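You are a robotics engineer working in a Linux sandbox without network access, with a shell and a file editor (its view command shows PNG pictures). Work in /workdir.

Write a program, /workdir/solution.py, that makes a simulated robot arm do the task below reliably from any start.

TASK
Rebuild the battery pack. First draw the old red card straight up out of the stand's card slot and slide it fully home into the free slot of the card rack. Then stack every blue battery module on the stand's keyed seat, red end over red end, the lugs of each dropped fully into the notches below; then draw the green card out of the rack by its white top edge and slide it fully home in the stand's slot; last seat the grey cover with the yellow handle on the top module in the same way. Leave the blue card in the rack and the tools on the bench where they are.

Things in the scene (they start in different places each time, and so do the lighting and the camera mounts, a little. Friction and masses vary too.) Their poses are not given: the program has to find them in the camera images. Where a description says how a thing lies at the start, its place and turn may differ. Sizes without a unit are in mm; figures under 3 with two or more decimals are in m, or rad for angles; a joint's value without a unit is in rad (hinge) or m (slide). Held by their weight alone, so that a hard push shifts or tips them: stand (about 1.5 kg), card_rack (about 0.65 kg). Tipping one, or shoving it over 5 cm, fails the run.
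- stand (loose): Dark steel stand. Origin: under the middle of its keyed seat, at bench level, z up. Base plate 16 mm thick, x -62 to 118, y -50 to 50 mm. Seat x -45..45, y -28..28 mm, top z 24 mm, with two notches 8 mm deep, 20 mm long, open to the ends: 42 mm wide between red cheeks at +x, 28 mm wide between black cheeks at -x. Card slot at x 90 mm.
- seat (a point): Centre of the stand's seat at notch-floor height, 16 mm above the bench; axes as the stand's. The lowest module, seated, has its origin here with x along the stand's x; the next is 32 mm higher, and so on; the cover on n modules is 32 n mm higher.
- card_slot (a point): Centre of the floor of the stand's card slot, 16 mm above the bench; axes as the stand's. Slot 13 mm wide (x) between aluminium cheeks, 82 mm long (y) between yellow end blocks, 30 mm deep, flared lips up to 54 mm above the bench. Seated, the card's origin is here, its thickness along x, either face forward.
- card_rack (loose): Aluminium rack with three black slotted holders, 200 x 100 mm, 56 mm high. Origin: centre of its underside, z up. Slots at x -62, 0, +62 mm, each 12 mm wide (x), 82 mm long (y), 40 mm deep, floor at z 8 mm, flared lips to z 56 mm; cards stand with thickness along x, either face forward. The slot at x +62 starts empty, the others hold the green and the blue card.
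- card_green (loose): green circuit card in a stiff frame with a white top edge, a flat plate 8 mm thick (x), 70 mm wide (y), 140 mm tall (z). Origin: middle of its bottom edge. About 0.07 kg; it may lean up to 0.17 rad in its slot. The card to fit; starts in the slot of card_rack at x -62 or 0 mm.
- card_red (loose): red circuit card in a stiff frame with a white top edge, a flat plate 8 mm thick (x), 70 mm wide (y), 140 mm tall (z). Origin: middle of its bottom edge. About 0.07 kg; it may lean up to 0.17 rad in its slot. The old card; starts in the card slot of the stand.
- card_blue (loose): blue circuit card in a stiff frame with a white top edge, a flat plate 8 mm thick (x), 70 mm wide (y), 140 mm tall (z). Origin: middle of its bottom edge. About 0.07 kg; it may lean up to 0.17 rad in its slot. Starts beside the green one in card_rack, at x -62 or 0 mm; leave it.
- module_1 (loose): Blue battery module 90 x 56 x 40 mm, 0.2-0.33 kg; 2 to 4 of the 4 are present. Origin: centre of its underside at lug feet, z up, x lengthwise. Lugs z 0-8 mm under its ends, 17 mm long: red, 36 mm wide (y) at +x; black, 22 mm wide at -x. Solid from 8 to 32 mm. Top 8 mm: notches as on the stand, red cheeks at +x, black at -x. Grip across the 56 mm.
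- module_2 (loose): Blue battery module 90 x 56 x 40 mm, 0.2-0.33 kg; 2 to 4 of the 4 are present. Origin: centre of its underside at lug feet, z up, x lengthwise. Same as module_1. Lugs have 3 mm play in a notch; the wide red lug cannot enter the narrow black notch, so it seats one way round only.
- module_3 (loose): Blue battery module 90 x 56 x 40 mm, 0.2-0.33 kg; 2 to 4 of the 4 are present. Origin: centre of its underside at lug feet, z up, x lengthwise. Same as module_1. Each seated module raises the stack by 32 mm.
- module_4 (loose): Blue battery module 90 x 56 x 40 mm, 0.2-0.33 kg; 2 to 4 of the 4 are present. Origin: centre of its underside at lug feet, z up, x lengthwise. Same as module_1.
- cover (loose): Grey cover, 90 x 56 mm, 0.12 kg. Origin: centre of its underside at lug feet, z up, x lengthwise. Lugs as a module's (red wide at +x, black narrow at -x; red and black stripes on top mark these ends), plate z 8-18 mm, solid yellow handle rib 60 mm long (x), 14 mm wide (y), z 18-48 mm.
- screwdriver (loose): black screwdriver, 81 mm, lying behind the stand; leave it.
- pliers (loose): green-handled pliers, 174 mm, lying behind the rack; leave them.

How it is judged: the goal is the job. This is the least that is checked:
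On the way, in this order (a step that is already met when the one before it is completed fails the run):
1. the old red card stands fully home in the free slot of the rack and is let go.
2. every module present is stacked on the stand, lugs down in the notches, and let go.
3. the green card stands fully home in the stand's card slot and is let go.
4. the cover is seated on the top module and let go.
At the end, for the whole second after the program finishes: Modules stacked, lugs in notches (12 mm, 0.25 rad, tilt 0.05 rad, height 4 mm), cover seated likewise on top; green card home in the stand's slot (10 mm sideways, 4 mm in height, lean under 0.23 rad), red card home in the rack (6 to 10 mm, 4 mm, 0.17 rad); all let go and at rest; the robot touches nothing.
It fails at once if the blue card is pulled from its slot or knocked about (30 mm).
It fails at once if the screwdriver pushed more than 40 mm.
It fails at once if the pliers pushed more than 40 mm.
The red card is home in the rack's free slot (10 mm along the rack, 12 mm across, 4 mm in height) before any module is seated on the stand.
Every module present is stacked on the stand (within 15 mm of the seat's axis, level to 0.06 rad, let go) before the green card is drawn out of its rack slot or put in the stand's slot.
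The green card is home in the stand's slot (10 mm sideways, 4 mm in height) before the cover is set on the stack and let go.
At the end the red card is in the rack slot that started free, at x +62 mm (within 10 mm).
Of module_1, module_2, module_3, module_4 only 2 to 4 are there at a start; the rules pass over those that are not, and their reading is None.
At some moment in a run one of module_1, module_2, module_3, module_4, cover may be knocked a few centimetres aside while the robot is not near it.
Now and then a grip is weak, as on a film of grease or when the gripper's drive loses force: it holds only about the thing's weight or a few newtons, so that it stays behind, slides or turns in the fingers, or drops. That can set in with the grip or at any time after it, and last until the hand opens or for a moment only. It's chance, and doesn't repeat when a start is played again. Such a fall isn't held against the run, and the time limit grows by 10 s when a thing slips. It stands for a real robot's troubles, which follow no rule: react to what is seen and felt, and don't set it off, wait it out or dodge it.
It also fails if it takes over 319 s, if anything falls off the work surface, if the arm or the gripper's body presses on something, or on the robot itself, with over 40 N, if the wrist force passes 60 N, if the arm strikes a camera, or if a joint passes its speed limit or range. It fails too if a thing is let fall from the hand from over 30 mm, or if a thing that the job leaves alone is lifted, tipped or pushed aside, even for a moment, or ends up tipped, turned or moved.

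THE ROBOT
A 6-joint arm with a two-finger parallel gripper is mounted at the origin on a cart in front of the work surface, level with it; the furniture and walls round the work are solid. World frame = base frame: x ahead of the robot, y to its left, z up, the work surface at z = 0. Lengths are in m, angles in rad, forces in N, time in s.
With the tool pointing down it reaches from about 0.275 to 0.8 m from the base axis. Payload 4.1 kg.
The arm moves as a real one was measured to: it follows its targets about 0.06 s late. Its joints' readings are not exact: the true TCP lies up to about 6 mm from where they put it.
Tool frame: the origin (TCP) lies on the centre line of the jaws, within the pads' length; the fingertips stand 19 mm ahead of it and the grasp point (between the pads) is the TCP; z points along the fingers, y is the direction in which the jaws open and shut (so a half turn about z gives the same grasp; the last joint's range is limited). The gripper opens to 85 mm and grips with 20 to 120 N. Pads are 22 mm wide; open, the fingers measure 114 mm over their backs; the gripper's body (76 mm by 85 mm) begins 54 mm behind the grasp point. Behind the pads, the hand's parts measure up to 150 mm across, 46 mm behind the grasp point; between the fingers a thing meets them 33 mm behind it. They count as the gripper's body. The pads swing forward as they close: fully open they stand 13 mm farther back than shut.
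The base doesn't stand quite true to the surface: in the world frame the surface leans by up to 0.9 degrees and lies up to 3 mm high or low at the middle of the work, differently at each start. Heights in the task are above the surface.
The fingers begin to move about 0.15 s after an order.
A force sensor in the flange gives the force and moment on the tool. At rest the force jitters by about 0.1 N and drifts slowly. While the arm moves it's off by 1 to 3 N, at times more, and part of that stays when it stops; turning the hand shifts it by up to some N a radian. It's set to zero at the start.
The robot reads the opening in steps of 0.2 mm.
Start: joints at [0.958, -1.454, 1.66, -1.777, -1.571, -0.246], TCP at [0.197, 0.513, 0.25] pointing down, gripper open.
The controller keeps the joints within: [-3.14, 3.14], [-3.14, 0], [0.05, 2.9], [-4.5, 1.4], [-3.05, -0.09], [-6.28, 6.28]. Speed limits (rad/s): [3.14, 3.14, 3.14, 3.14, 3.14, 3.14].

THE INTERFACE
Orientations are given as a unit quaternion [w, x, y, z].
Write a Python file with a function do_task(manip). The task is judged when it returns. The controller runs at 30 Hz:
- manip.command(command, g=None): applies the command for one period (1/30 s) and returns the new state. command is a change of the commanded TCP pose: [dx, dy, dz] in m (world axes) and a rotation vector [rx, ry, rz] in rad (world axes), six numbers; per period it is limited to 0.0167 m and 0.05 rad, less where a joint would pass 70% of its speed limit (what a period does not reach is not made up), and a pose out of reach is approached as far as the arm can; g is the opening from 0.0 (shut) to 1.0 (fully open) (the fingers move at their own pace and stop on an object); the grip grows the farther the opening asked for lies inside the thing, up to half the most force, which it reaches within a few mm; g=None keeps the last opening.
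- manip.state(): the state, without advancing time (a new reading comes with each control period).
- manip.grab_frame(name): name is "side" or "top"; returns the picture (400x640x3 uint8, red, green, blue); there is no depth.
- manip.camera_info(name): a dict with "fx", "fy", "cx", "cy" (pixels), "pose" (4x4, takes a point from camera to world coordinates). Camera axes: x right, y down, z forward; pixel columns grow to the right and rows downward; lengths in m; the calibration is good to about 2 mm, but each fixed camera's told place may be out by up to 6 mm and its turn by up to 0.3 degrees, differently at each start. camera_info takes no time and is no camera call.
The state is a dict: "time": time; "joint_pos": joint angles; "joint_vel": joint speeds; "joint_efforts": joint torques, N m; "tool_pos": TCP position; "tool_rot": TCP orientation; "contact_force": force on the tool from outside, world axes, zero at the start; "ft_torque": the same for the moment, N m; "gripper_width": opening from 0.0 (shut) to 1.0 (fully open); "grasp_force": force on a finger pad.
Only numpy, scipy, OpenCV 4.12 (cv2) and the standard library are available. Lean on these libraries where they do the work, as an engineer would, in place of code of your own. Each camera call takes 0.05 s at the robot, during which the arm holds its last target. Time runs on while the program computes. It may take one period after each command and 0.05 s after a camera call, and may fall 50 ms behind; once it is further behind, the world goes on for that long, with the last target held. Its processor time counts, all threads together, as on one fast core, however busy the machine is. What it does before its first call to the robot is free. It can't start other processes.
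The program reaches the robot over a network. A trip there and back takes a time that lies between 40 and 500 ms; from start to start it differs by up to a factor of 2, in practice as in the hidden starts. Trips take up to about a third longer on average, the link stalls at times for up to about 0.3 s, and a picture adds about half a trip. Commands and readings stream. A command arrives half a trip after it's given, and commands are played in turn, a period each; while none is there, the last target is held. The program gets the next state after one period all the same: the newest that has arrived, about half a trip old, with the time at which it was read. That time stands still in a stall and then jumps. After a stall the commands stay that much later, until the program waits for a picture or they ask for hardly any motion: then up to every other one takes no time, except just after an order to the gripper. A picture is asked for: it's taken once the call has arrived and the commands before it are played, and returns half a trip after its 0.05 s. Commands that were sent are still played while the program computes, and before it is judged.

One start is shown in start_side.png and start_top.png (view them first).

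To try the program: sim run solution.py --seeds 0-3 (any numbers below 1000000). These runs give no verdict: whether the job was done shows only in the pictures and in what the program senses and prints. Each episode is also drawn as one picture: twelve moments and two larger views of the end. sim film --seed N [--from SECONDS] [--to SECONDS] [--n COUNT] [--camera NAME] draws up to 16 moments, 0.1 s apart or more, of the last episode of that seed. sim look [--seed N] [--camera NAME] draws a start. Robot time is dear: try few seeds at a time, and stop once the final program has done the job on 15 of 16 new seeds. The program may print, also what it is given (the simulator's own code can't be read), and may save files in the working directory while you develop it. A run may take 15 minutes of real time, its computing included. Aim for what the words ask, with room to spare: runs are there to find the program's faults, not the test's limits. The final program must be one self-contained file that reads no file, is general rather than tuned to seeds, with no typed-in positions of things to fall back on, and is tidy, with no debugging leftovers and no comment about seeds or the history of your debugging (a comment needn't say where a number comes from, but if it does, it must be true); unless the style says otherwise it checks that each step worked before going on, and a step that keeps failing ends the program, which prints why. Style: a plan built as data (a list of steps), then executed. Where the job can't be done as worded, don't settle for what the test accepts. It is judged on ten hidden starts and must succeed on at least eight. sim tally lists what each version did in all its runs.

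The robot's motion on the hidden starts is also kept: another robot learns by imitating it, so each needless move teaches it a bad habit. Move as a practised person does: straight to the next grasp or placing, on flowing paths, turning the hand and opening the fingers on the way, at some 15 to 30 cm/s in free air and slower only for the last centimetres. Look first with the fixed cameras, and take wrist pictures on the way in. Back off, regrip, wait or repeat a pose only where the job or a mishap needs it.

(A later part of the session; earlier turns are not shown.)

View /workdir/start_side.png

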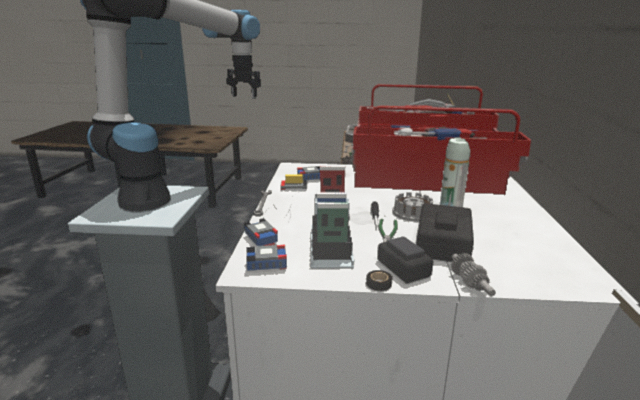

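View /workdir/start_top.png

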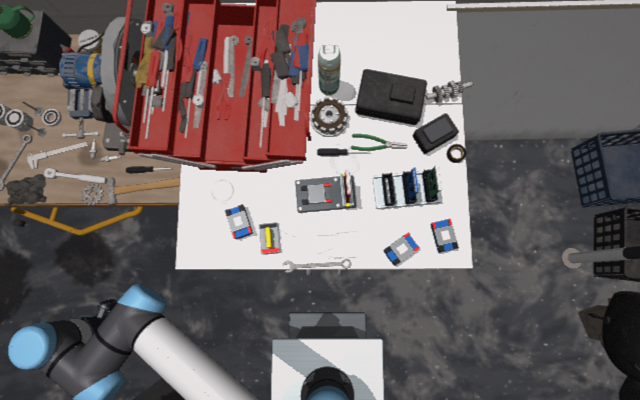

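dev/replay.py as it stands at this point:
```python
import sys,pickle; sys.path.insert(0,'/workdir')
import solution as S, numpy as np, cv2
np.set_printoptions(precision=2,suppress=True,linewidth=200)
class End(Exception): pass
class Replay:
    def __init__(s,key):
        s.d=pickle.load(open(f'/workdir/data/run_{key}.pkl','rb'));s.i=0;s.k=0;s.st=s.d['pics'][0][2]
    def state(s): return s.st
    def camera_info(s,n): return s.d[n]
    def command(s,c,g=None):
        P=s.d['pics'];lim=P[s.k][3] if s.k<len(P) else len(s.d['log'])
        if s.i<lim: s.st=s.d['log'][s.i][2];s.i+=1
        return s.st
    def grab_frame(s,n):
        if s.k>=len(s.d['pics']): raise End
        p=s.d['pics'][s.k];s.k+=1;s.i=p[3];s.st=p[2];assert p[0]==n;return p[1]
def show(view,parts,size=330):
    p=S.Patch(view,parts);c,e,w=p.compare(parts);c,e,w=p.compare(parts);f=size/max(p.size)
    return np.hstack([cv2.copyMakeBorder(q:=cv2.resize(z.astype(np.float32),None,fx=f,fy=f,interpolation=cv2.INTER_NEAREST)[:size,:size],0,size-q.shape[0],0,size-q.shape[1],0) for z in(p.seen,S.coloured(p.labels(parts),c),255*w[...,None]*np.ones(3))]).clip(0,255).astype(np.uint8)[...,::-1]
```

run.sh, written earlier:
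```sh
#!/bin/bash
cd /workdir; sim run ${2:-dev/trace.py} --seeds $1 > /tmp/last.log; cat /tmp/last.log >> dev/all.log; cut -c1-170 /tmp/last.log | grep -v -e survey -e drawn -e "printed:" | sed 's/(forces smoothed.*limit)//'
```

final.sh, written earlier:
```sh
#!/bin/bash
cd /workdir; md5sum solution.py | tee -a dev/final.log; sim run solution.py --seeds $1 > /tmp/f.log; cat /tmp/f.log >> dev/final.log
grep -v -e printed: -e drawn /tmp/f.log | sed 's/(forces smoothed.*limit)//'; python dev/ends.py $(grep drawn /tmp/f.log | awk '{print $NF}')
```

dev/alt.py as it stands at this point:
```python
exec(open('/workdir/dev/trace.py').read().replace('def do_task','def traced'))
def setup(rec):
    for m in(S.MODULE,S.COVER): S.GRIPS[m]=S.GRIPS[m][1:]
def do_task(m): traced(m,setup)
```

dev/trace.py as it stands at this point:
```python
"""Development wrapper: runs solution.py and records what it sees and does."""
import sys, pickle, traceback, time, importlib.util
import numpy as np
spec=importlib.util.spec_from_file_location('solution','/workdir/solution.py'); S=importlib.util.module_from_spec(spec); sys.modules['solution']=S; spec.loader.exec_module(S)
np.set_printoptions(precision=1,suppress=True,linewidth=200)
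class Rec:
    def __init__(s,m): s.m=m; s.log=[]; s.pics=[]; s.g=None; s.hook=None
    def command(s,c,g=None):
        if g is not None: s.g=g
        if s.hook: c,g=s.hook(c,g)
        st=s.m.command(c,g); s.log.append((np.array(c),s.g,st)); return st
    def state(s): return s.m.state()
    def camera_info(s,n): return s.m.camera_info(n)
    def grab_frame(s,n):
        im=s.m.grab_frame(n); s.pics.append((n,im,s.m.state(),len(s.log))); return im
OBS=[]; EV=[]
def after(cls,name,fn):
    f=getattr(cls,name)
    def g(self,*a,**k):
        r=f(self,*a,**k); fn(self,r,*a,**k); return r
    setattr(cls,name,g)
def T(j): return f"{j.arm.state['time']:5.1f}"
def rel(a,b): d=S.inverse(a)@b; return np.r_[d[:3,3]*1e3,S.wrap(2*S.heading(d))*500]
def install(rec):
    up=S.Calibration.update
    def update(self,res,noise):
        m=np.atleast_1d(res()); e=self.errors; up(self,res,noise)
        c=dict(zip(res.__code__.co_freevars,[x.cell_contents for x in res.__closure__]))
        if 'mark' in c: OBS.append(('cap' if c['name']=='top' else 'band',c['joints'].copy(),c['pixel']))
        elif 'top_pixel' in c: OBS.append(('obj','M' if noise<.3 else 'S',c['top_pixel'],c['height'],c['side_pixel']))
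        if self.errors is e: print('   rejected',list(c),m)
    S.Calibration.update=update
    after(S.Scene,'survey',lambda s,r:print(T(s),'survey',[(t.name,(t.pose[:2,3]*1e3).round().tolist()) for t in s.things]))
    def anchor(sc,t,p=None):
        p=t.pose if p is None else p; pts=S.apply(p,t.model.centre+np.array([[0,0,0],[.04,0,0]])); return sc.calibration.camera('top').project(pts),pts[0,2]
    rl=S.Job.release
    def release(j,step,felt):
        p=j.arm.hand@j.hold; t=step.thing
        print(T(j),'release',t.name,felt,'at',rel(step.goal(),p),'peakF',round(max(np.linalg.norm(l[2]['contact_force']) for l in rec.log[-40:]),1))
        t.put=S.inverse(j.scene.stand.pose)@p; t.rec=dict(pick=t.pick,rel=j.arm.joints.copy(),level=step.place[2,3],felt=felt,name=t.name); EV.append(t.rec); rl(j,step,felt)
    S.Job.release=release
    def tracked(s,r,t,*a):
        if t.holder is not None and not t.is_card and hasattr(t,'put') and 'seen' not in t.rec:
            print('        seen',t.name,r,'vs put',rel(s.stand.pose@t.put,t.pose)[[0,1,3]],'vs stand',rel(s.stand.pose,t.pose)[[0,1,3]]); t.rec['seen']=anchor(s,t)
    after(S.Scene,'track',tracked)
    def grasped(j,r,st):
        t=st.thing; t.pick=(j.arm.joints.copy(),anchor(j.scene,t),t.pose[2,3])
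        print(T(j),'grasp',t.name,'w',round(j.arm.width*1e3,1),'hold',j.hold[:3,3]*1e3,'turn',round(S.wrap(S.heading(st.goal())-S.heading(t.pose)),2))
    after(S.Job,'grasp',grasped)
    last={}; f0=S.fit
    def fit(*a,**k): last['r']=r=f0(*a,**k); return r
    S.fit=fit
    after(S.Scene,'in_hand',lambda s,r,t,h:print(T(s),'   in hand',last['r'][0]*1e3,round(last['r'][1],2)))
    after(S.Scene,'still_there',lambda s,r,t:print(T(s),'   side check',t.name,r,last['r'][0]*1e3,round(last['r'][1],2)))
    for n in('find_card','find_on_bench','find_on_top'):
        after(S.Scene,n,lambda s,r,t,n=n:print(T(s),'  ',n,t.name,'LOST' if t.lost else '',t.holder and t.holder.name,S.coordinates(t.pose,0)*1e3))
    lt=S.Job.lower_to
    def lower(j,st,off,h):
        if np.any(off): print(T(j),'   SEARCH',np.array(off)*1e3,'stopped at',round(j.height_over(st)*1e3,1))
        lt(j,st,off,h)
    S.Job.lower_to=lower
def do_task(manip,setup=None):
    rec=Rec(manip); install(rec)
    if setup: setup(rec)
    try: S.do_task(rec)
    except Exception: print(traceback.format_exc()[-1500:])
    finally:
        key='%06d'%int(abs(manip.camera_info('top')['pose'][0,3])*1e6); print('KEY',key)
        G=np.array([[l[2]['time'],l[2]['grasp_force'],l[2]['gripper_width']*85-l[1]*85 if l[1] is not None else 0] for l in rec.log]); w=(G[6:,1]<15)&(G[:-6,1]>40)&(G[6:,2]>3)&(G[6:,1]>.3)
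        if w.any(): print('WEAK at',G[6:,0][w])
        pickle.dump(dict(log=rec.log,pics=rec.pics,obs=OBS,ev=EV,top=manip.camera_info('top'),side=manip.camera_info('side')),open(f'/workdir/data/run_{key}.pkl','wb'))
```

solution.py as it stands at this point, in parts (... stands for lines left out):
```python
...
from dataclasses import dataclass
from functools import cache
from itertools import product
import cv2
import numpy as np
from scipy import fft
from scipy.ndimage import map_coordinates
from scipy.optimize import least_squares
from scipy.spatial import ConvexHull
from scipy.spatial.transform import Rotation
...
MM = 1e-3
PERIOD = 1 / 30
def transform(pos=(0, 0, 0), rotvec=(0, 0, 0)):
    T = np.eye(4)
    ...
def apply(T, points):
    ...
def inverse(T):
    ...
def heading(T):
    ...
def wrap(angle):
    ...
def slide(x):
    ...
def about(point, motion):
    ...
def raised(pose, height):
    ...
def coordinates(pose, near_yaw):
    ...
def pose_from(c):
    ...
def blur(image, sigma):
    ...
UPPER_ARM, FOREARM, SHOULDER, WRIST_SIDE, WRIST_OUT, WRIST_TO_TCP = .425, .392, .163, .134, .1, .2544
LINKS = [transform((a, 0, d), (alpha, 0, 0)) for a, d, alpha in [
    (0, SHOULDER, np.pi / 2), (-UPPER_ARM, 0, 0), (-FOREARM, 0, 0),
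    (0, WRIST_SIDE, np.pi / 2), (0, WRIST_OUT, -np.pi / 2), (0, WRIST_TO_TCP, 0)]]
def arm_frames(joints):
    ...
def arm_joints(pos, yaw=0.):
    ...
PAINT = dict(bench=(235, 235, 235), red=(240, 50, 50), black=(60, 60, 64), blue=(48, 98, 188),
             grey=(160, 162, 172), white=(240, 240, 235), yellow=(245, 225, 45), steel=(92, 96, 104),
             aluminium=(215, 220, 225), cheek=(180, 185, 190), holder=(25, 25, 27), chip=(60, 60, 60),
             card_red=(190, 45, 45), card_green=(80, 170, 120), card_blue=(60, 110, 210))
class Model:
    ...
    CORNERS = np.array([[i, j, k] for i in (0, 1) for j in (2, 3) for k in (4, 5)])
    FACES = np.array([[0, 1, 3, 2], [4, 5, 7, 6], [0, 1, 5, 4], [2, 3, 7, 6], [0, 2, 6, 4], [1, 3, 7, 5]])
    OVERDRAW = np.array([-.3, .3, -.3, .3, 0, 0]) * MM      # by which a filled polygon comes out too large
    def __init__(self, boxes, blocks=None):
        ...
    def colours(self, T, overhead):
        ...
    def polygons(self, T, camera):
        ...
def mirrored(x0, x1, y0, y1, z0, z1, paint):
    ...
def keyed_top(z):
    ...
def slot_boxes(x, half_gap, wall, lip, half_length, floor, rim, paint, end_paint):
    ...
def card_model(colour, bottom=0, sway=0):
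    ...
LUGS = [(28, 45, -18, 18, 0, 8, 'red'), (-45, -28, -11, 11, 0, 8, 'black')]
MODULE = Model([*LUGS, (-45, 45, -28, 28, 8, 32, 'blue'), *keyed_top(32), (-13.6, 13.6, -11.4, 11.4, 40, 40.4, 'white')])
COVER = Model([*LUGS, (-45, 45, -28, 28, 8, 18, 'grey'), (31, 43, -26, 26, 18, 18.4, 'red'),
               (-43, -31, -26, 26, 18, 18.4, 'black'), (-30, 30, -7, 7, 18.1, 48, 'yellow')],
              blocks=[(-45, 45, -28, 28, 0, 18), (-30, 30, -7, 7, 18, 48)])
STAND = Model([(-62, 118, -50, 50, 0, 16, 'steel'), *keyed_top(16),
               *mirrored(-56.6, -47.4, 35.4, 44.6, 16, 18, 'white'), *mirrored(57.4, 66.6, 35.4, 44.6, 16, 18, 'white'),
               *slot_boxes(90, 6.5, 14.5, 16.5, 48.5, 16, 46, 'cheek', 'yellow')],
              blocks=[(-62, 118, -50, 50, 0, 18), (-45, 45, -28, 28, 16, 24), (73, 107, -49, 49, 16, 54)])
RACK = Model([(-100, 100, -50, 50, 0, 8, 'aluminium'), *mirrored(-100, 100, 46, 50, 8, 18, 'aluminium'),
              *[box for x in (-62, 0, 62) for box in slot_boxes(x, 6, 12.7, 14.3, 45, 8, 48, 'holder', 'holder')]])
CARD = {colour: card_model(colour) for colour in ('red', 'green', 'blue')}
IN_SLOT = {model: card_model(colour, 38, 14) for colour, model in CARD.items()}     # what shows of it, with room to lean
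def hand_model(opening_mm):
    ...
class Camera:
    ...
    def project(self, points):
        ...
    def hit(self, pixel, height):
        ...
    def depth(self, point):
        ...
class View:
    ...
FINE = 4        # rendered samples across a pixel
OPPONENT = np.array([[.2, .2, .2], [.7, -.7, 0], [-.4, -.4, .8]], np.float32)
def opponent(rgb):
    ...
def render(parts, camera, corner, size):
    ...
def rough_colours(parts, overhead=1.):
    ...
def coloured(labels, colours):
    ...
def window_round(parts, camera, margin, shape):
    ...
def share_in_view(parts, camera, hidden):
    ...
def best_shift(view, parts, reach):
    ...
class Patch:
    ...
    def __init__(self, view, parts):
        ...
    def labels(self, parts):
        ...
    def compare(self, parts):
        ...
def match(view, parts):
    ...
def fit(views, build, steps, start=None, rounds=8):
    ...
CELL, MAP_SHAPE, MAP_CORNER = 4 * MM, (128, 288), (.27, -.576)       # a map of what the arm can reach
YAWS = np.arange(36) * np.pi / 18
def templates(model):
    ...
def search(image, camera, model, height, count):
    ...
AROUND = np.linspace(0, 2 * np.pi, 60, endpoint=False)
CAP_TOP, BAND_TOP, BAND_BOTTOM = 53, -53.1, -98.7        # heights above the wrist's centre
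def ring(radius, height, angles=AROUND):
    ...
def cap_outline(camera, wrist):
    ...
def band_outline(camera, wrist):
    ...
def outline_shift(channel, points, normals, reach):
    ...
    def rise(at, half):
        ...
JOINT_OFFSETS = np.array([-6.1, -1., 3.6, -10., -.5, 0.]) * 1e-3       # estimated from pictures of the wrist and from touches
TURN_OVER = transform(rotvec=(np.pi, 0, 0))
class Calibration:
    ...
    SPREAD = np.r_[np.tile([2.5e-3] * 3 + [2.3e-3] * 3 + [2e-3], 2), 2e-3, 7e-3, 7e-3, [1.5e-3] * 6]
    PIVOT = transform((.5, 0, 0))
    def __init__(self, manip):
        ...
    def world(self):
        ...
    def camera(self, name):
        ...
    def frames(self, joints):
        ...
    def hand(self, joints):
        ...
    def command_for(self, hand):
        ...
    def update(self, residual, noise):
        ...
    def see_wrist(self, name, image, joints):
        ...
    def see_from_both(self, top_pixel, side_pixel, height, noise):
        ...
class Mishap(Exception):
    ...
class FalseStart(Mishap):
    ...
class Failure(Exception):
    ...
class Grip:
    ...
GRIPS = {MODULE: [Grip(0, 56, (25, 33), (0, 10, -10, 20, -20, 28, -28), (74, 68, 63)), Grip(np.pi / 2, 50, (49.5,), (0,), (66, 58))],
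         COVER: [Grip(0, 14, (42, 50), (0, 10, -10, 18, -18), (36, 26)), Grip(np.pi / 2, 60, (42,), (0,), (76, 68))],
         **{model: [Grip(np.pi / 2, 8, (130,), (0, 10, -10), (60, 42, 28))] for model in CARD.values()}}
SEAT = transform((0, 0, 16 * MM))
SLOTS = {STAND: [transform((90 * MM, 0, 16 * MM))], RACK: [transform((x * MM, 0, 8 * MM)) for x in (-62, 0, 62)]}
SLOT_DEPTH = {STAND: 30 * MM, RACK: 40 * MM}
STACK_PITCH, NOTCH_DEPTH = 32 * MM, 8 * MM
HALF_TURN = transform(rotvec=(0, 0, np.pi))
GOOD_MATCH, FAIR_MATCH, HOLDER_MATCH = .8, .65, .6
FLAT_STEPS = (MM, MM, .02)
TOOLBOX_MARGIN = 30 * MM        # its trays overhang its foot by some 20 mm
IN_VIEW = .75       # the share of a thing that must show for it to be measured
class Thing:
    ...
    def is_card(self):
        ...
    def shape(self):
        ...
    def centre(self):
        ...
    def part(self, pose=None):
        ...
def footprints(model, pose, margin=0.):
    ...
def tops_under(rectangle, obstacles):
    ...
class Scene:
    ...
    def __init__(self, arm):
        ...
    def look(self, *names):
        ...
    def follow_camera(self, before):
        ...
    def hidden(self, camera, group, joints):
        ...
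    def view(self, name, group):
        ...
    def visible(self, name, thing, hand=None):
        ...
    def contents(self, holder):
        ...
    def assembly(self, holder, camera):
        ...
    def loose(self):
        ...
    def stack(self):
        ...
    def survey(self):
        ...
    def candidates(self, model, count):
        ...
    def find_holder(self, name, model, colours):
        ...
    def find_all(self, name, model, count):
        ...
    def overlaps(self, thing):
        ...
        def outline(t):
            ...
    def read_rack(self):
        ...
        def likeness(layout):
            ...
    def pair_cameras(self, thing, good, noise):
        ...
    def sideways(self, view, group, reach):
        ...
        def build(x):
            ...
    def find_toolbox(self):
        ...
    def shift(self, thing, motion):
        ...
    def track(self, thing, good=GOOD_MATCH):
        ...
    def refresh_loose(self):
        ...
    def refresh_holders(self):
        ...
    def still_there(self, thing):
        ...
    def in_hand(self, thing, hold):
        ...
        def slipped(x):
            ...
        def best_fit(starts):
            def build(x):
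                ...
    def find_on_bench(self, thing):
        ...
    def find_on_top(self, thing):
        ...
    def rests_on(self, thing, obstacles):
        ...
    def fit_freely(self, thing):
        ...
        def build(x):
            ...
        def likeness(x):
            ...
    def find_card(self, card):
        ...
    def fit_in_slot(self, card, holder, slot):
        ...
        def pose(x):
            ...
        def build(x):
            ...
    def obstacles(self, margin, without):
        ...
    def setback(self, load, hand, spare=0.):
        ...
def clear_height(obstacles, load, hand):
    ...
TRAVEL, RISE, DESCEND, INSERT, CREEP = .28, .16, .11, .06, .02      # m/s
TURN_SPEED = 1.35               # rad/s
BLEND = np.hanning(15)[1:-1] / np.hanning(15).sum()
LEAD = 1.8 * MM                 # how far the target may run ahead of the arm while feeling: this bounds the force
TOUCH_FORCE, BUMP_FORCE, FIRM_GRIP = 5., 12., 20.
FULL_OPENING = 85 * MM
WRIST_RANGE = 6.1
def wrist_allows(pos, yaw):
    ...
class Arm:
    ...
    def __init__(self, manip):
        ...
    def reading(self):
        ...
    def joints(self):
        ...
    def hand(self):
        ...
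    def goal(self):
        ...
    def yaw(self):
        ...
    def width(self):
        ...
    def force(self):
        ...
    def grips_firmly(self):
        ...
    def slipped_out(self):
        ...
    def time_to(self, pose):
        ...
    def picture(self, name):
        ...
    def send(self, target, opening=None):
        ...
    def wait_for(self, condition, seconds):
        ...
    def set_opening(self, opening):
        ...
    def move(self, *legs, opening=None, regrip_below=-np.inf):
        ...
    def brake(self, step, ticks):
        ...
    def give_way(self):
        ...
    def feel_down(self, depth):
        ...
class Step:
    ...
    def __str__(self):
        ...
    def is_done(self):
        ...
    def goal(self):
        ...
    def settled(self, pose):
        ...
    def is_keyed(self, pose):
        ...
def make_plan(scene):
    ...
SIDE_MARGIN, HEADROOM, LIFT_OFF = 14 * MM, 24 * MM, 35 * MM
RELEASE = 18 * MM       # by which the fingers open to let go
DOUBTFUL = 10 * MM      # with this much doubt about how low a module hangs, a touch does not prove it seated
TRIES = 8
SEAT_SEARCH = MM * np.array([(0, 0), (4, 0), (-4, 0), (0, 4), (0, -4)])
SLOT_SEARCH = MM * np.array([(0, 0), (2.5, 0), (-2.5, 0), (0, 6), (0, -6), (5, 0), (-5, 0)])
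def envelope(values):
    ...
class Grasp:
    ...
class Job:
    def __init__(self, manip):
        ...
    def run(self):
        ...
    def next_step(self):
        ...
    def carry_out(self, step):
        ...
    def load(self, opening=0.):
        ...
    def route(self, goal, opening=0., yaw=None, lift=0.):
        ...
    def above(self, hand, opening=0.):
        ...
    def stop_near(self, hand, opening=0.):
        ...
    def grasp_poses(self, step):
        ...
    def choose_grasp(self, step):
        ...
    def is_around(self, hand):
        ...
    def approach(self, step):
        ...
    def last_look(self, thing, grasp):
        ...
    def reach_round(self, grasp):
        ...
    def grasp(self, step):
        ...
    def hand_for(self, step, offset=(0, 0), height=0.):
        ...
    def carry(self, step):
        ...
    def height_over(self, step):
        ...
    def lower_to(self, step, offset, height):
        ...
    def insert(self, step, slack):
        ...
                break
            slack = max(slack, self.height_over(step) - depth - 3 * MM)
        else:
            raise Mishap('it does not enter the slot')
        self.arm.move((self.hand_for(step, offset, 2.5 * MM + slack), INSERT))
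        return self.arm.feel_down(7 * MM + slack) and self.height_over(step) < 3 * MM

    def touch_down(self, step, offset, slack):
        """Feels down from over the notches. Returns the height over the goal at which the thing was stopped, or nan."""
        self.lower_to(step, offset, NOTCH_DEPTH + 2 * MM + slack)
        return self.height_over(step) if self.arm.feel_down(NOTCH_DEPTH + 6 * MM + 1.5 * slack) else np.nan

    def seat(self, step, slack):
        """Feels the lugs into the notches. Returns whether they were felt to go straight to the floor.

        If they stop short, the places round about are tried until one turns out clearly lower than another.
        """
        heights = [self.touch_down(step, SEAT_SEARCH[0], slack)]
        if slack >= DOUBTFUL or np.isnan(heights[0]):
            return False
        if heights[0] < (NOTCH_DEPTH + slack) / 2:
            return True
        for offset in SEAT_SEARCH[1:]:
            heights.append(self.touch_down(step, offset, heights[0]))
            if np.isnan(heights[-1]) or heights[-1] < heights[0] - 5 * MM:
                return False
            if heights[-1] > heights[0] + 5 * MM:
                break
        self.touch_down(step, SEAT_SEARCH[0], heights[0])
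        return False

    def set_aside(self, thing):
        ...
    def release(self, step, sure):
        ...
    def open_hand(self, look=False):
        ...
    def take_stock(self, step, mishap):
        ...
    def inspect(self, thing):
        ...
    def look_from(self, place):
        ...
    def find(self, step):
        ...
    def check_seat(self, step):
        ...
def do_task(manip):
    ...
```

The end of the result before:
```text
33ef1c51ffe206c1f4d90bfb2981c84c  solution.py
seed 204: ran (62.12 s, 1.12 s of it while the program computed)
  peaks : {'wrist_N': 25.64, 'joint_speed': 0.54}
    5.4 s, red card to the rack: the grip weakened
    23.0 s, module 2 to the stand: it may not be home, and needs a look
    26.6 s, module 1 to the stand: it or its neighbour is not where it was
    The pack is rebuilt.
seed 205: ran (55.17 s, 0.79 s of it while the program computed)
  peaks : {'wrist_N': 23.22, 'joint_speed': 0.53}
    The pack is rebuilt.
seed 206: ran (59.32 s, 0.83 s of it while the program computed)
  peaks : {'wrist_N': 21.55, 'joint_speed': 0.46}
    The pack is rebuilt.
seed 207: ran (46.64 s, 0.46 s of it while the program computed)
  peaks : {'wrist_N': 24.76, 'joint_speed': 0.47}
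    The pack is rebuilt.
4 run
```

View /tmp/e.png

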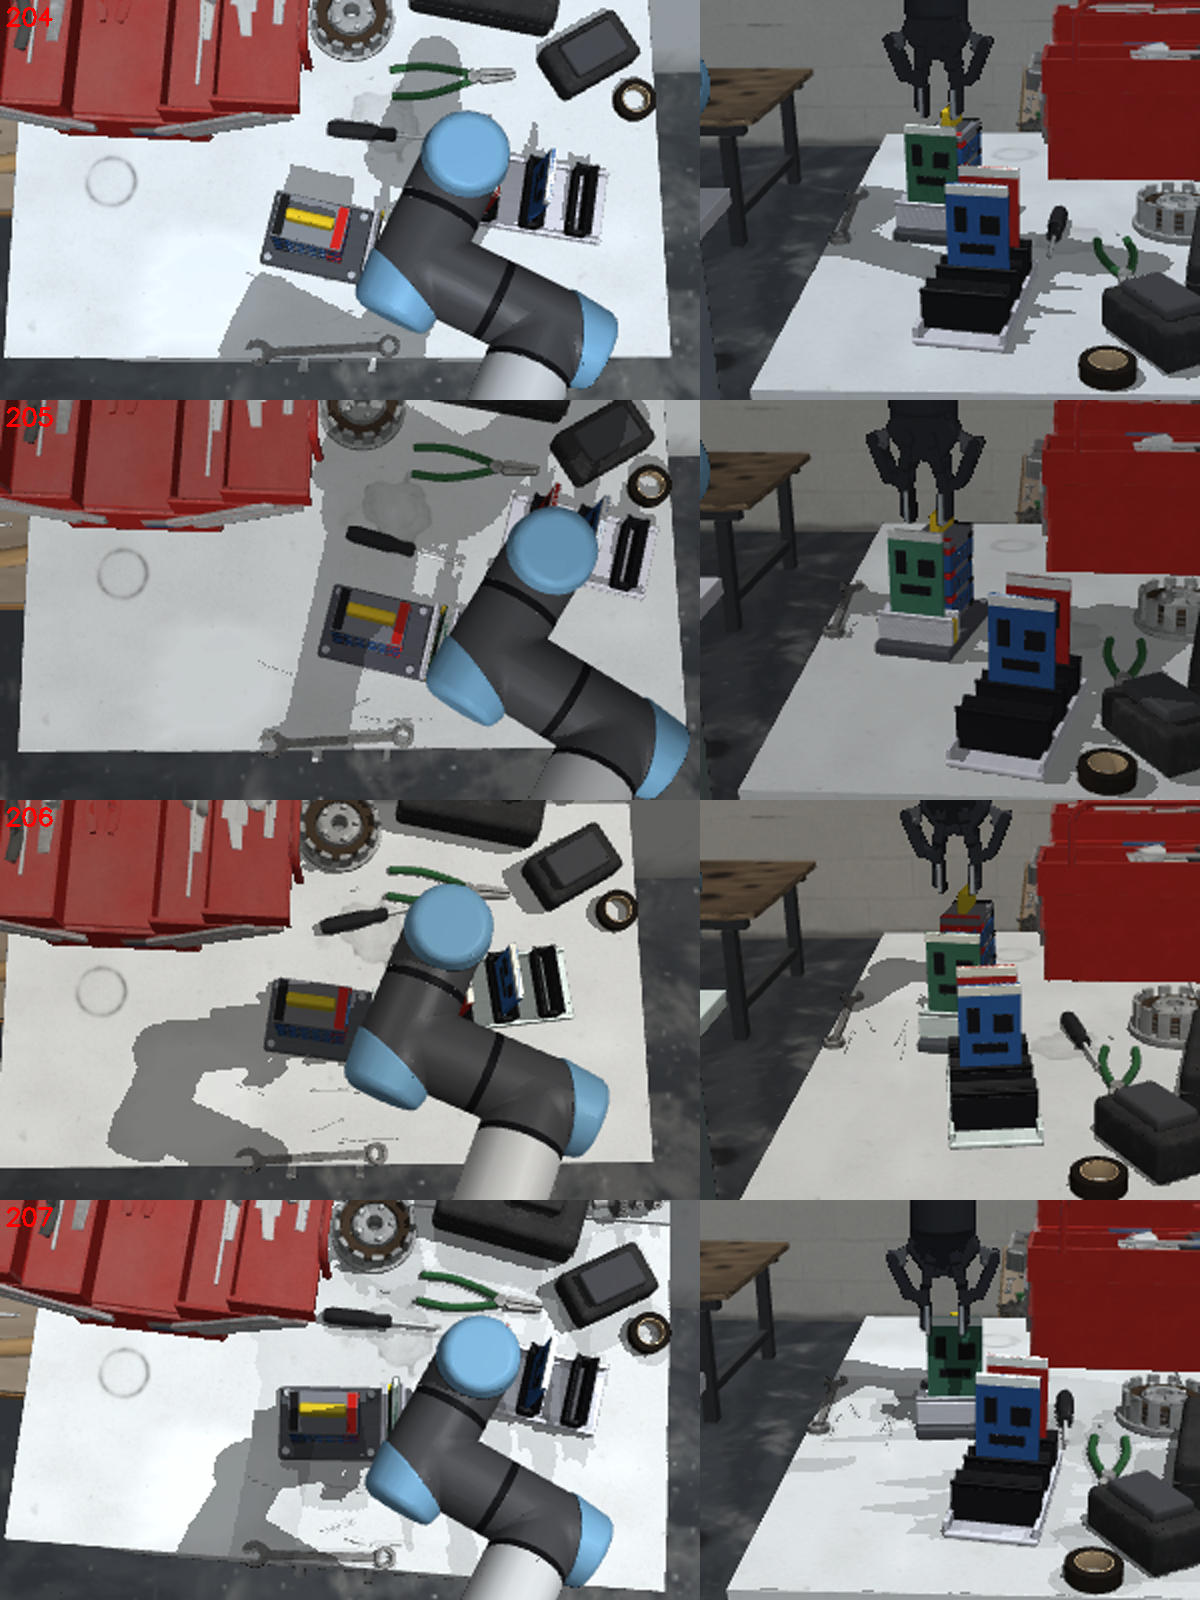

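```bash
cd /workdir && dev/final.sh 208-211
```

View /tmp/e.png

```text
33ef1c51ffe206c1f4d90bfb2981c84c  solution.py
seed 208: ran (76.88 s, 0.97 s of it while the program computed)
  peaks : {'wrist_N': 17.49, 'joint_speed': 0.56}
    42.6 s, module 2 to the stand: it may not be home, and needs a look
    The pack is rebuilt.
seed 209: ran (47.78 s, 0.52 s of it while the program computed)
  peaks : {'wrist_N': 35.24, 'joint_speed': 0.59}
    29.3 s, green card to the stand: the grip weakened
    The pack is rebuilt.
seed 210: ran (43.48 s, 0.47 s of it while the program computed)
  peaks : {'wrist_N': 21.55, 'joint_speed': 0.58}
    The pack is rebuilt.
seed 211: ran (46.52 s, 0.62 s of it while the program computed)
  peaks : {'wrist_N': 25.89, 'joint_speed': 0.51}
    The pack is rebuilt.
4 run
```

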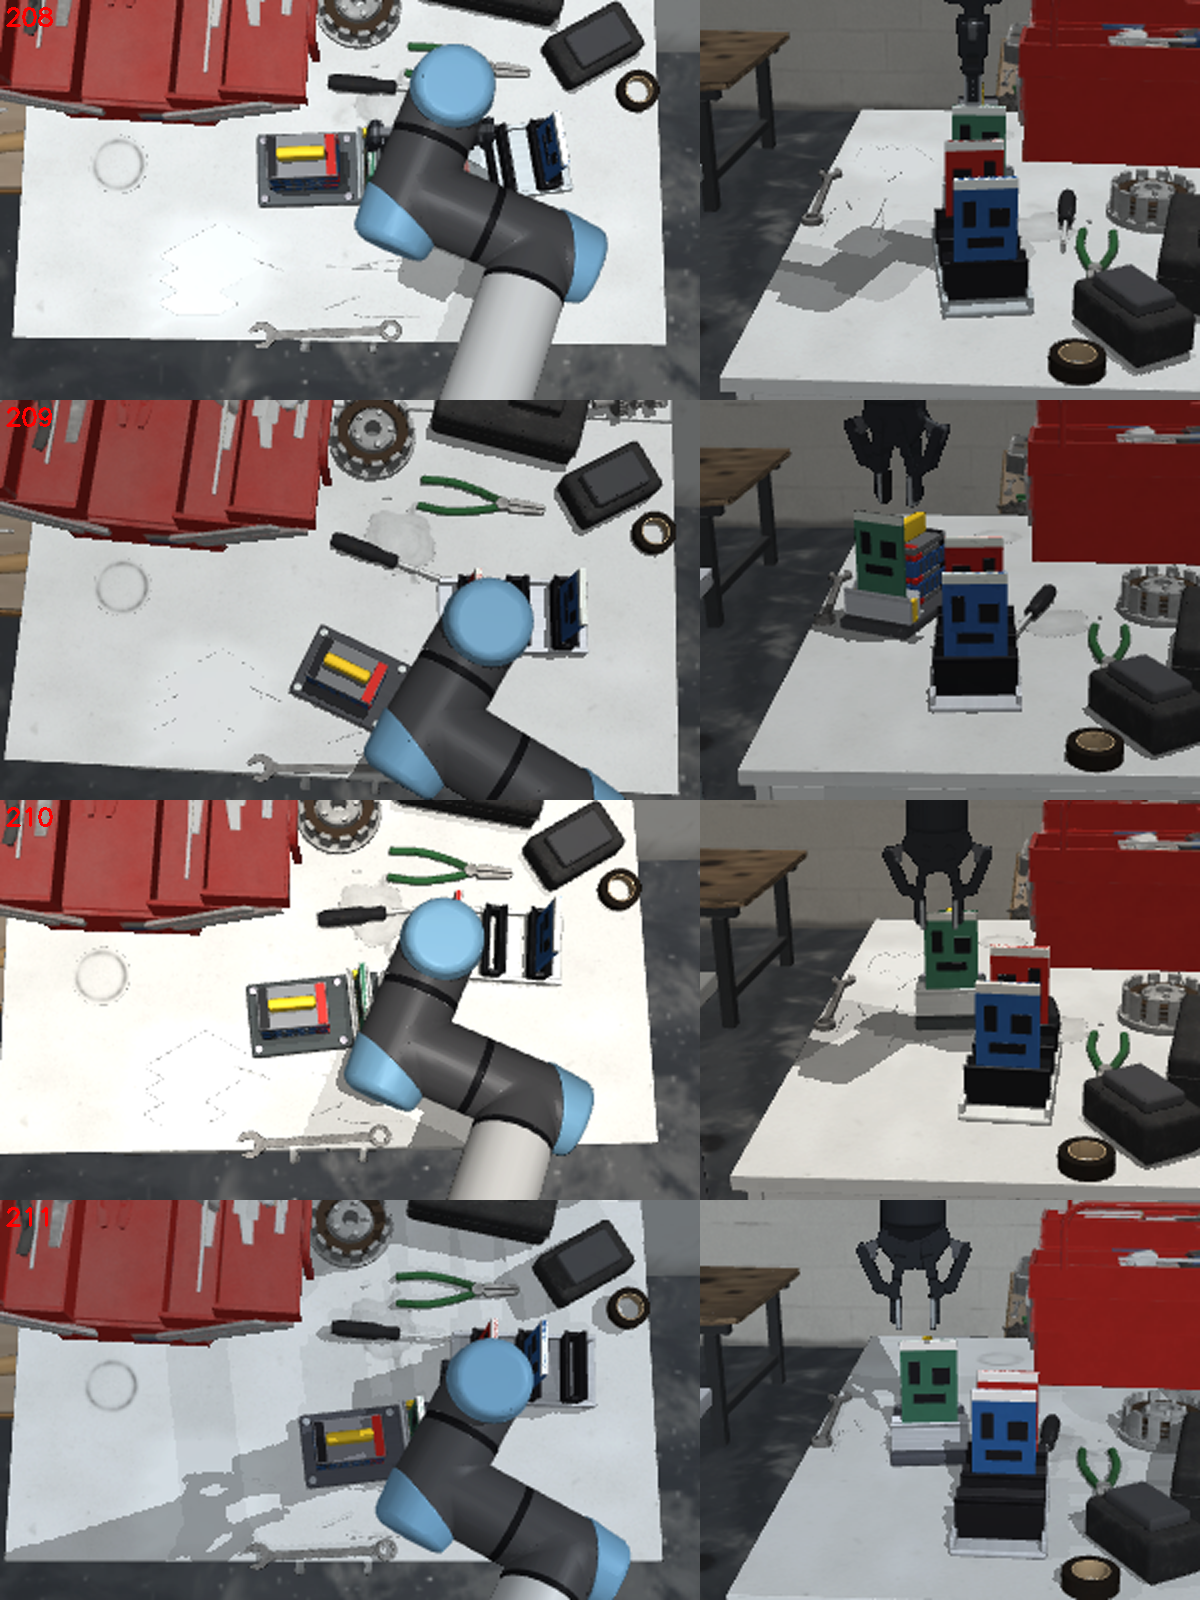

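```bash
cd /workdir && cp $(sim film --seed 208 --from 23 --to 46 --n 16 --camera side | awk '{print $2}') /tmp/a.png; cat > dev/touch.py <<'EOF'
exec(open('/workdir/dev/trace.py').read().replace('def do_task','def traced'))
def setup(rec):
    after(S.Job,'touch_down',lambda j,r,s,o,sl:print(T(j),'   touch',o*1e3,round(r*1e3,1),'slack',round(sl*1e3,1)))
def do_task(m): traced(m,setup)
EOF
dev/run.sh 202,204,208 dev/touch.py
```

View /tmp/a.png

```text
seed 202: ran (49.93 s, 0.73 s of it while the program computed)
  peaks : {'wrist_N': 18.99, 'joint_speed': 0.54}
      5.1 grasp red card w 7.0 hold [   0.    0. -130.] turn 3.09
      6.5    in hand [-0.5 -1.5  0.4] 0.96
      7.8    SEARCH [2.5 0. ] stopped at 39.6
      8.9    SEARCH [-2.5  0. ] stopped at 40.2
     11.6 release red card True at [-2.7 -0.2  0.2 -0.1] peakF 12.1
     15.8 grasp module 1 w 54.8 hold [ -0.    0.  -24.9] turn 0.21
     17.7    in hand [-2.9] 0.86
     19.4    touch [0. 0.] 0.9 slack 2.9
     19.4 release module 1 True at [ 0.1  0.   0.9 -0.1] peakF 8.9
     22.1    side check module 2 True [-0.1 -0.4] 0.88
            seen module 1 True vs put [-0.4 -0.1  1.1] vs stand [-0.3 -0.1  1.1]
     23.4 grasp module 2 w 55.0 hold [  0.    0.  -25.1] turn 1.14
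     25.8    in hand [1.5] 0.88
     27.4    touch [0. 0.] -0.9 slack 0.0
     27.4 release module 2 True at [ 0.1  0.2 -0.9 -0.1] peakF 11.3
            seen module 2 True vs put [-0.2 -0.1 -3.6] vs stand [-0.2  0.  -3.1]
     31.3 grasp green card w 7.0 hold [   0.    0. -130.] turn -3.09
    31.7 s, green card to the stand: the grip weakened
     34.6 grasp green card w 7.0 hold [   0.    0. -130.] turn -3.08
     36.6    in hand [ 0.6  3.8 -0.4] 0.86
     39.2 release green card True at [ 0.5  0.3 -0.6 -0.1] peakF 12.7
     42.8 grasp cover w 12.8 hold [  0.1   0.  -42. ] turn 1.61
     44.8    in hand [-1.3] 0.93
     46.8    touch [0. 0.] 0.3 slack 1.3
     46.8 release cover True at [ 0.1  0.2  0.3 -0. ] peakF 11.4
            seen cover True vs put [-1.3 -1.3 -9.9] vs stand [ -3.   -1.3 -11.8]
    The pack is rebuilt.
    KEY 350737
    WEAK at [31.6 31.6 31.7 31.7 31.7 31.8]
seed 204: ran (53.18 s, 1.01 s of it while the program computed)
  peaks : {'wrist_N': 22.54, 'joint_speed': 0.54}
      5.2 grasp red card w 7.0 hold [   0.1    0.  -130. ] turn -3.09
      6.8    in hand [ 1.1  2.8 -0.9] 0.96
      9.9 release red card False at [-0.  -0.2 -3.9  0.1] peakF 3.9
    10.2 s, red card to the rack: it may not be home, and needs a look
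     11.3    find_card red card  rack [  577.   -191.2     8.  -1739.5     0.      0. ]
     14.9 grasp module 2 w 55.0 hold [ -0.6   0.  -25.2] turn -0.82
     16.4    in hand [3.] 0.91
     18.5    touch [0. 0.] -0.4 slack 0.0
     18.5 release module 2 True at [-0.   0.  -0.4  0.1] peakF 14.4
     21.1    side check module 1 True [ 0.1 -0.1] 0.93
            seen module 2 True vs put [-0.2  0.3 -3.2] vs stand [-0.2  0.3 -3.1]
     22.3 grasp module 1 w 55.3 hold [  0.2   0.  -24.8] turn -0.36
     24.6    in hand [0.1] 0.94
     26.0    touch [0. 0.] 2.3 slack 0.0
     26.0 release module 1 True at [-0.   0.2  2.3  0.1] peakF 13.6
            seen module 1 True vs put [2.7 0.1 0.3] vs stand [ 2.6  0.4 -1.2]
     29.7 grasp module 3 w 55.0 hold [  0.4   0.  -25. ] turn -0.59
     31.8    in hand [  3.2 -35. ] 0.94
     33.8    touch [0. 0.] -0.7 slack 0.0
     33.8 release module 3 True at [ 0.  -0.1 -0.7 -0. ] peakF 6.4
            seen module 3 True vs put [ 0.4  0.3 -7. ] vs stand [ 1.7  0.4 -7.6]
     37.9 grasp green card w 7.0 hold [   0.    0. -130.] turn 3.08
     40.3    in hand [0.5 8.  0.4] 0.81
     42.8 release green card True at [ 0.1  0.4  1.2 -0. ] peakF 11.9
     44.8    side check cover True [-1.6 -1.3] 0.87
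     46.1 grasp cover w 13.1 hold [ -0.   0. -42.] turn 0.76
     48.2    in hand [0.7] 0.9
     49.9    touch [0. 0.] 1.1 slack 0.0
     49.9 release cover True at [-0.   0.2  1.1  0. ] peakF 16.4
            seen cover True vs put [ 0.3 -0.3 -4.8] vs stand [  1.2   0.2 -10.8]
    The pack is rebuilt.
    KEY 315595
seed 208: ran (58.3 s, 0.84 s of it while the program computed)
  peaks : {'wrist_N': 16.57, 'joint_speed': 0.56}
      5.1 grasp red card w 7.0 hold [   0.    0. -130.] turn -3.02
      6.5    in hand [-0.3 -0.5  0.5] 0.97
      9.3 release red card True at [-0.3 -0.4  0.2  0. ] peakF 14.6
     13.6 grasp module 1 w 47.9 hold [ -0.    0.  -49.5] turn -1.7
     15.7    in hand [0.2] 0.91
     17.9    touch [0. 0.] -0.1 slack 0.0
     17.9 release module 1 True at [ 0.1  0.1 -0.1  0. ] peakF 7.3
            seen module 1 True vs put [ 0.   0.2 -2.2] vs stand [ 0.1  0.3 -2.1]
     22.0 grasp module 3 w 47.7 hold [ -0.    0.  -49.5] turn -1.75
     24.1    in hand [-0.6] 0.91
     25.8    touch [0. 0.] 0.3 slack 0.6
     25.8 release module 3 True at [ 0.1 -0.   0.3  0. ] peakF 8.5
     28.7    side check module 2 True [-0.1 -0.8] 0.9
            seen module 3 True vs put [ 0.2  0.2 -2.8] vs stand [ 0.3  0.3 -3.9]
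     29.9 grasp module 2 w 47.9 hold [ -0.4   0.  -49.7] turn -0.83
    30.6 s, module 2 to the stand: it slipped out of the fingers
     32.5    find_on_bench module 2  None [ 485.4 -347.3    0.  -732.7    0.     0. ]
     33.6    side check module 2 True [-0.  -0.9] 0.9
     34.9 grasp module 2 w 47.9 hold [ -0.    0.  -49.5] turn -0.79
     37.6    in hand [1.2] 0.93
     39.3    touch [0. 0.] -0.8 slack 0.0
     39.3 release module 2 True at [ 0.1  0.  -0.8  0. ] peakF 8.2
            seen module 2 True vs put [ 0.3 -0.4  6.1] vs stand [ 2.7 -1.5  4. ]
     43.1 grasp green card w 7.0 hold [   0.    0. -130.] turn 3.04
     45.2    in hand [ 0.3 -4.8 -0.3] 0.93
     47.8 release green card True at [ 0.2  0.4 -0.3  0. ] peakF 15.1
     49.8    side check cover True [ 1.  -1.1] 0.85
     51.1 grasp cover w 58.4 hold [  0.2   0.  -41.9] turn -1.33
     53.2    in hand [-0.] 0.85
     55.0    touch [0. 0.] -0.7 slack 0.0
     55.0 release cover True at [ 0.1  0.2 -0.7  0.1] peakF 12.8
            seen cover True vs put [ 0.1 -1.7  7. ] vs stand [ 1.7 -2.3  9.4]
    The pack is rebuilt.
    KEY 356374
    WEAK at [30.2 30.2 30.3 30.3 30.4 30.4]
3 run
```

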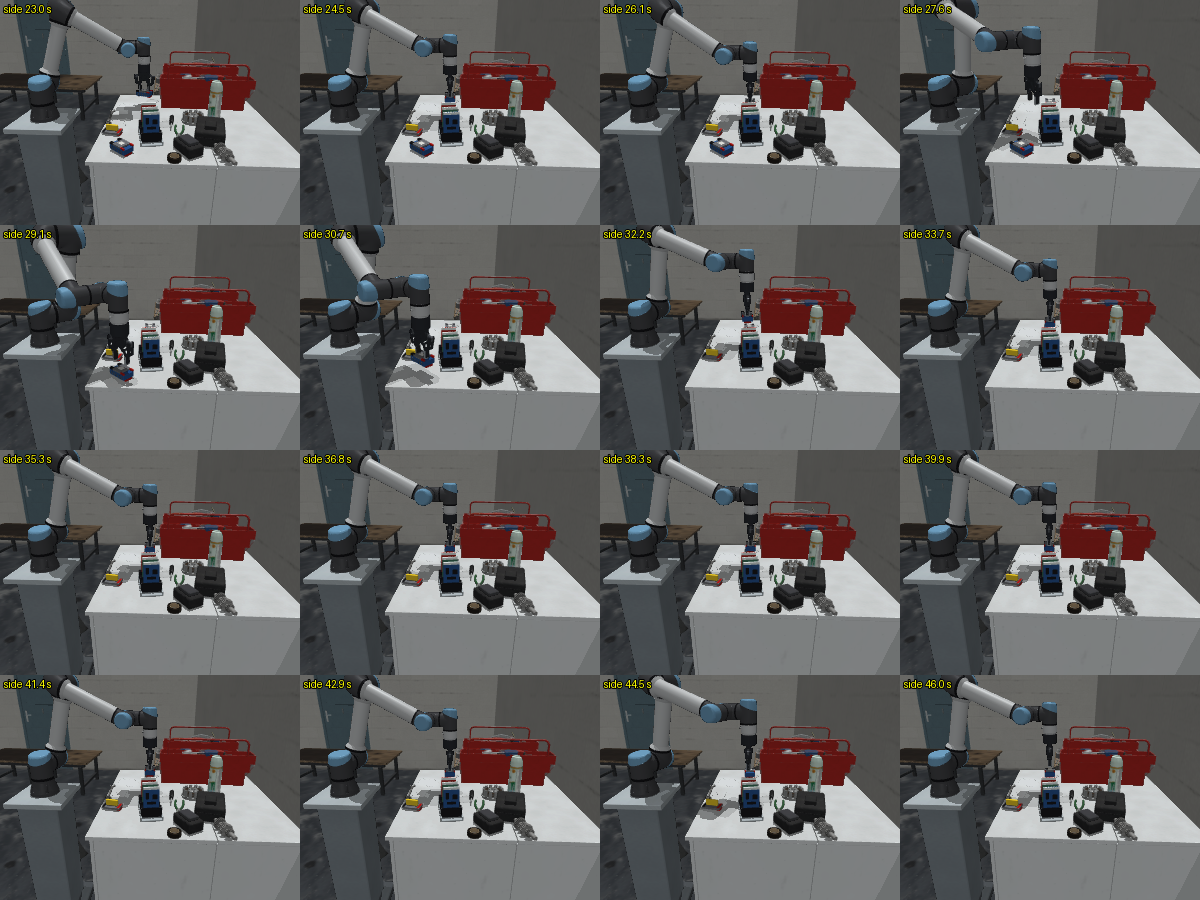

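```bash
cd /workdir && export OMP_NUM_THREADS=1; cat > /tmp/r202.py <<'EOF'
import sys; sys.path.insert(0,'/workdir/dev')
from replay import *
key=sys.argv[1]; r=Replay(key); j=S.Job(r); tr=S.Scene.track; out=[]
def track(s,t,*a):
    ok=tr(s,t,*a)
    if t.name=='rack':
        g=s.assembly(t,s.calibration.camera('top')); v=s.view('top',g)
        print(f"{s.arm.state['time']:.1f}",ok,'slot',S.apply(t.pose,(.062,0,0))[:2]*1e3,round(S.heading(t.pose),3),'vis',round(s.visible('top',t),2),'match',round(S.match(v,[x.part() for x in g]),2),'px',s.calibration.camera('top').project(S.apply(t.pose,(.062,0,.04))), s.calibration.errors[14:]*1e3)
        out.append(show(v,[x.part() for x in g],400)[:280])
    return ok
S.Scene.track=track
up=S.Calibration.update
def update(self,res,noise):
    m=np.atleast_1d(res()); up(self,res,noise); print('      upd',res.__code__.co_freevars[0], m,'->',np.atleast_1d(res()))
S.Calibration.update=update
try: j.run()
except (End,AssertionError): pass
cv2.imwrite('/tmp/a.png',np.vstack(out[:1]+out[2:5]))
EOF
python /tmp/r202.py 350737 | head -50
```

View /tmp/a.png

```text
      upd joints [-0.62  2.51] -> [-0.02  0.05]
0.3 True slot [ 584.84 -157.63] 1.672 vis 1.0 match 0.89 px [370.19 195.39] [ 0.   -0.    0.   -0.11 -0.37 -0.44 -0.11 -0.01  0.  ]
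      upd height [1.32 0.53] -> [0.02 0.01]
      upd height [-0.08  0.91] -> [-0.03  0.05]
      upd height [ 0.62 -0.1 ] -> [ 0.26 -0.06]
0.3 True slot [ 581.6  -155.22] 1.672 vis 1.0 match 0.92 px [370.18 195.37] [-0.65 -4.93 -1.62 -0.17 -0.31 -0.42 -0.11 -0.02  0.  ]
      upd height [-0.25 -0.3 ] -> [-0.23 -0.28]
      upd height [-0.22  0.05] -> [-0.18  0.04]
      upd joints [-0.26 -0.27] -> [-0.01 -0.02]
      upd joints [-0.37  0.37] -> [-0.11  0.09]
      upd joints [-0.03 -0.07] -> [-0.02 -0.04]
      upd joints [ 0.11 -0.21] -> [ 0.05 -0.09]
      upd joints [ 0.21 -0.09] -> [ 0.1  -0.04]
      upd joints [-0.   -0.25] -> [-0.01 -0.11]
      upd joints [ 0.03 -0.13] -> [ 0.   -0.05]
15.6 True slot [ 582.5  -154.48] 1.664 vis 1.0 match 0.89 px [370.01 195.24] [-0.16 -5.14 -1.31  0.34 -0.53 -0.52 -0.47  0.1   0.  ]
      upd joints [-0.13  0.18] -> [-0.09  0.13]
      upd joints [ 0.07 -0.03] -> [ 0.06 -0.03]
19.6 True slot [ 582.39 -154.54] 1.664 vis 1.0 match 0.88 px [369.99 195.25] [ 0.02 -5.03 -1.39  0.4  -0.55 -0.55 -0.56  0.17  0.  ]
      upd joints [0.09 0.14] -> [0.04 0.06]
      upd joints [-0.12  0.14] -> [-0.04  0.08]
23.2 True slot [ 582.43 -154.29] 1.663 vis 1.0 match 0.88 px [369.97 195.25] [ 0.04 -5.47 -1.2   0.43 -0.69 -0.69 -0.52  0.04  0.  ]
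      upd joints [-0.21  0.1 ] -> [-0.17  0.08]
      upd joints [ 0.09 -0.01] -> [ 0.08 -0.01]
27.6 True slot [ 582.32 -154.35] 1.663 vis 1.0 match 0.88 px [369.98 195.27] [-0.   -5.41 -1.23  0.4  -0.68 -0.82 -0.62  0.04  0.  ]
      upd joints [0.07 0.21] -> [0.05 0.15]
      upd joints [-0.16 -0.17] -> [-0.12 -0.12]
      upd joints [-0.05  0.07] -> [-0.04  0.05]
31.7 s, green card to the stand: the grip weakened
      upd joints [-0.03  0.07] -> [-0.02  0.06]
      upd joints [-0.27 -0.03] -> [-0.23 -0.02]
      upd joints [-0.31 -0.  ] -> [-0.27 -0.01]
      upd joints [0.04 0.19] -> [0.03 0.16]
      upd joints [-0.06  0.22] -> [-0.05  0.17]
42.6 True slot [ 582.29 -153.51] 1.663 vis 1.0 match 0.9 px [369.72 195.24] [ 0.12 -5.42 -0.91  0.43 -0.5  -0.38 -0.69  0.14  0.  ]
      upd joints [0.12 0.08] -> [0.11 0.07]
      upd joints [ 0.07 -0.13] -> [ 0.07 -0.12]
47.0 True slot [ 582.29 -153.54] 1.662 vis 1.0 match 0.88 px [369.74 195.23] [ 0.14 -5.36 -0.97  0.44 -0.58 -0.33 -0.67  0.14  0.  ]
      upd joints [-0.05 -0.11] -> [-0.04 -0.09]
      upd joints [ 0.14 -0.03] -> [ 0.12 -0.03]
```

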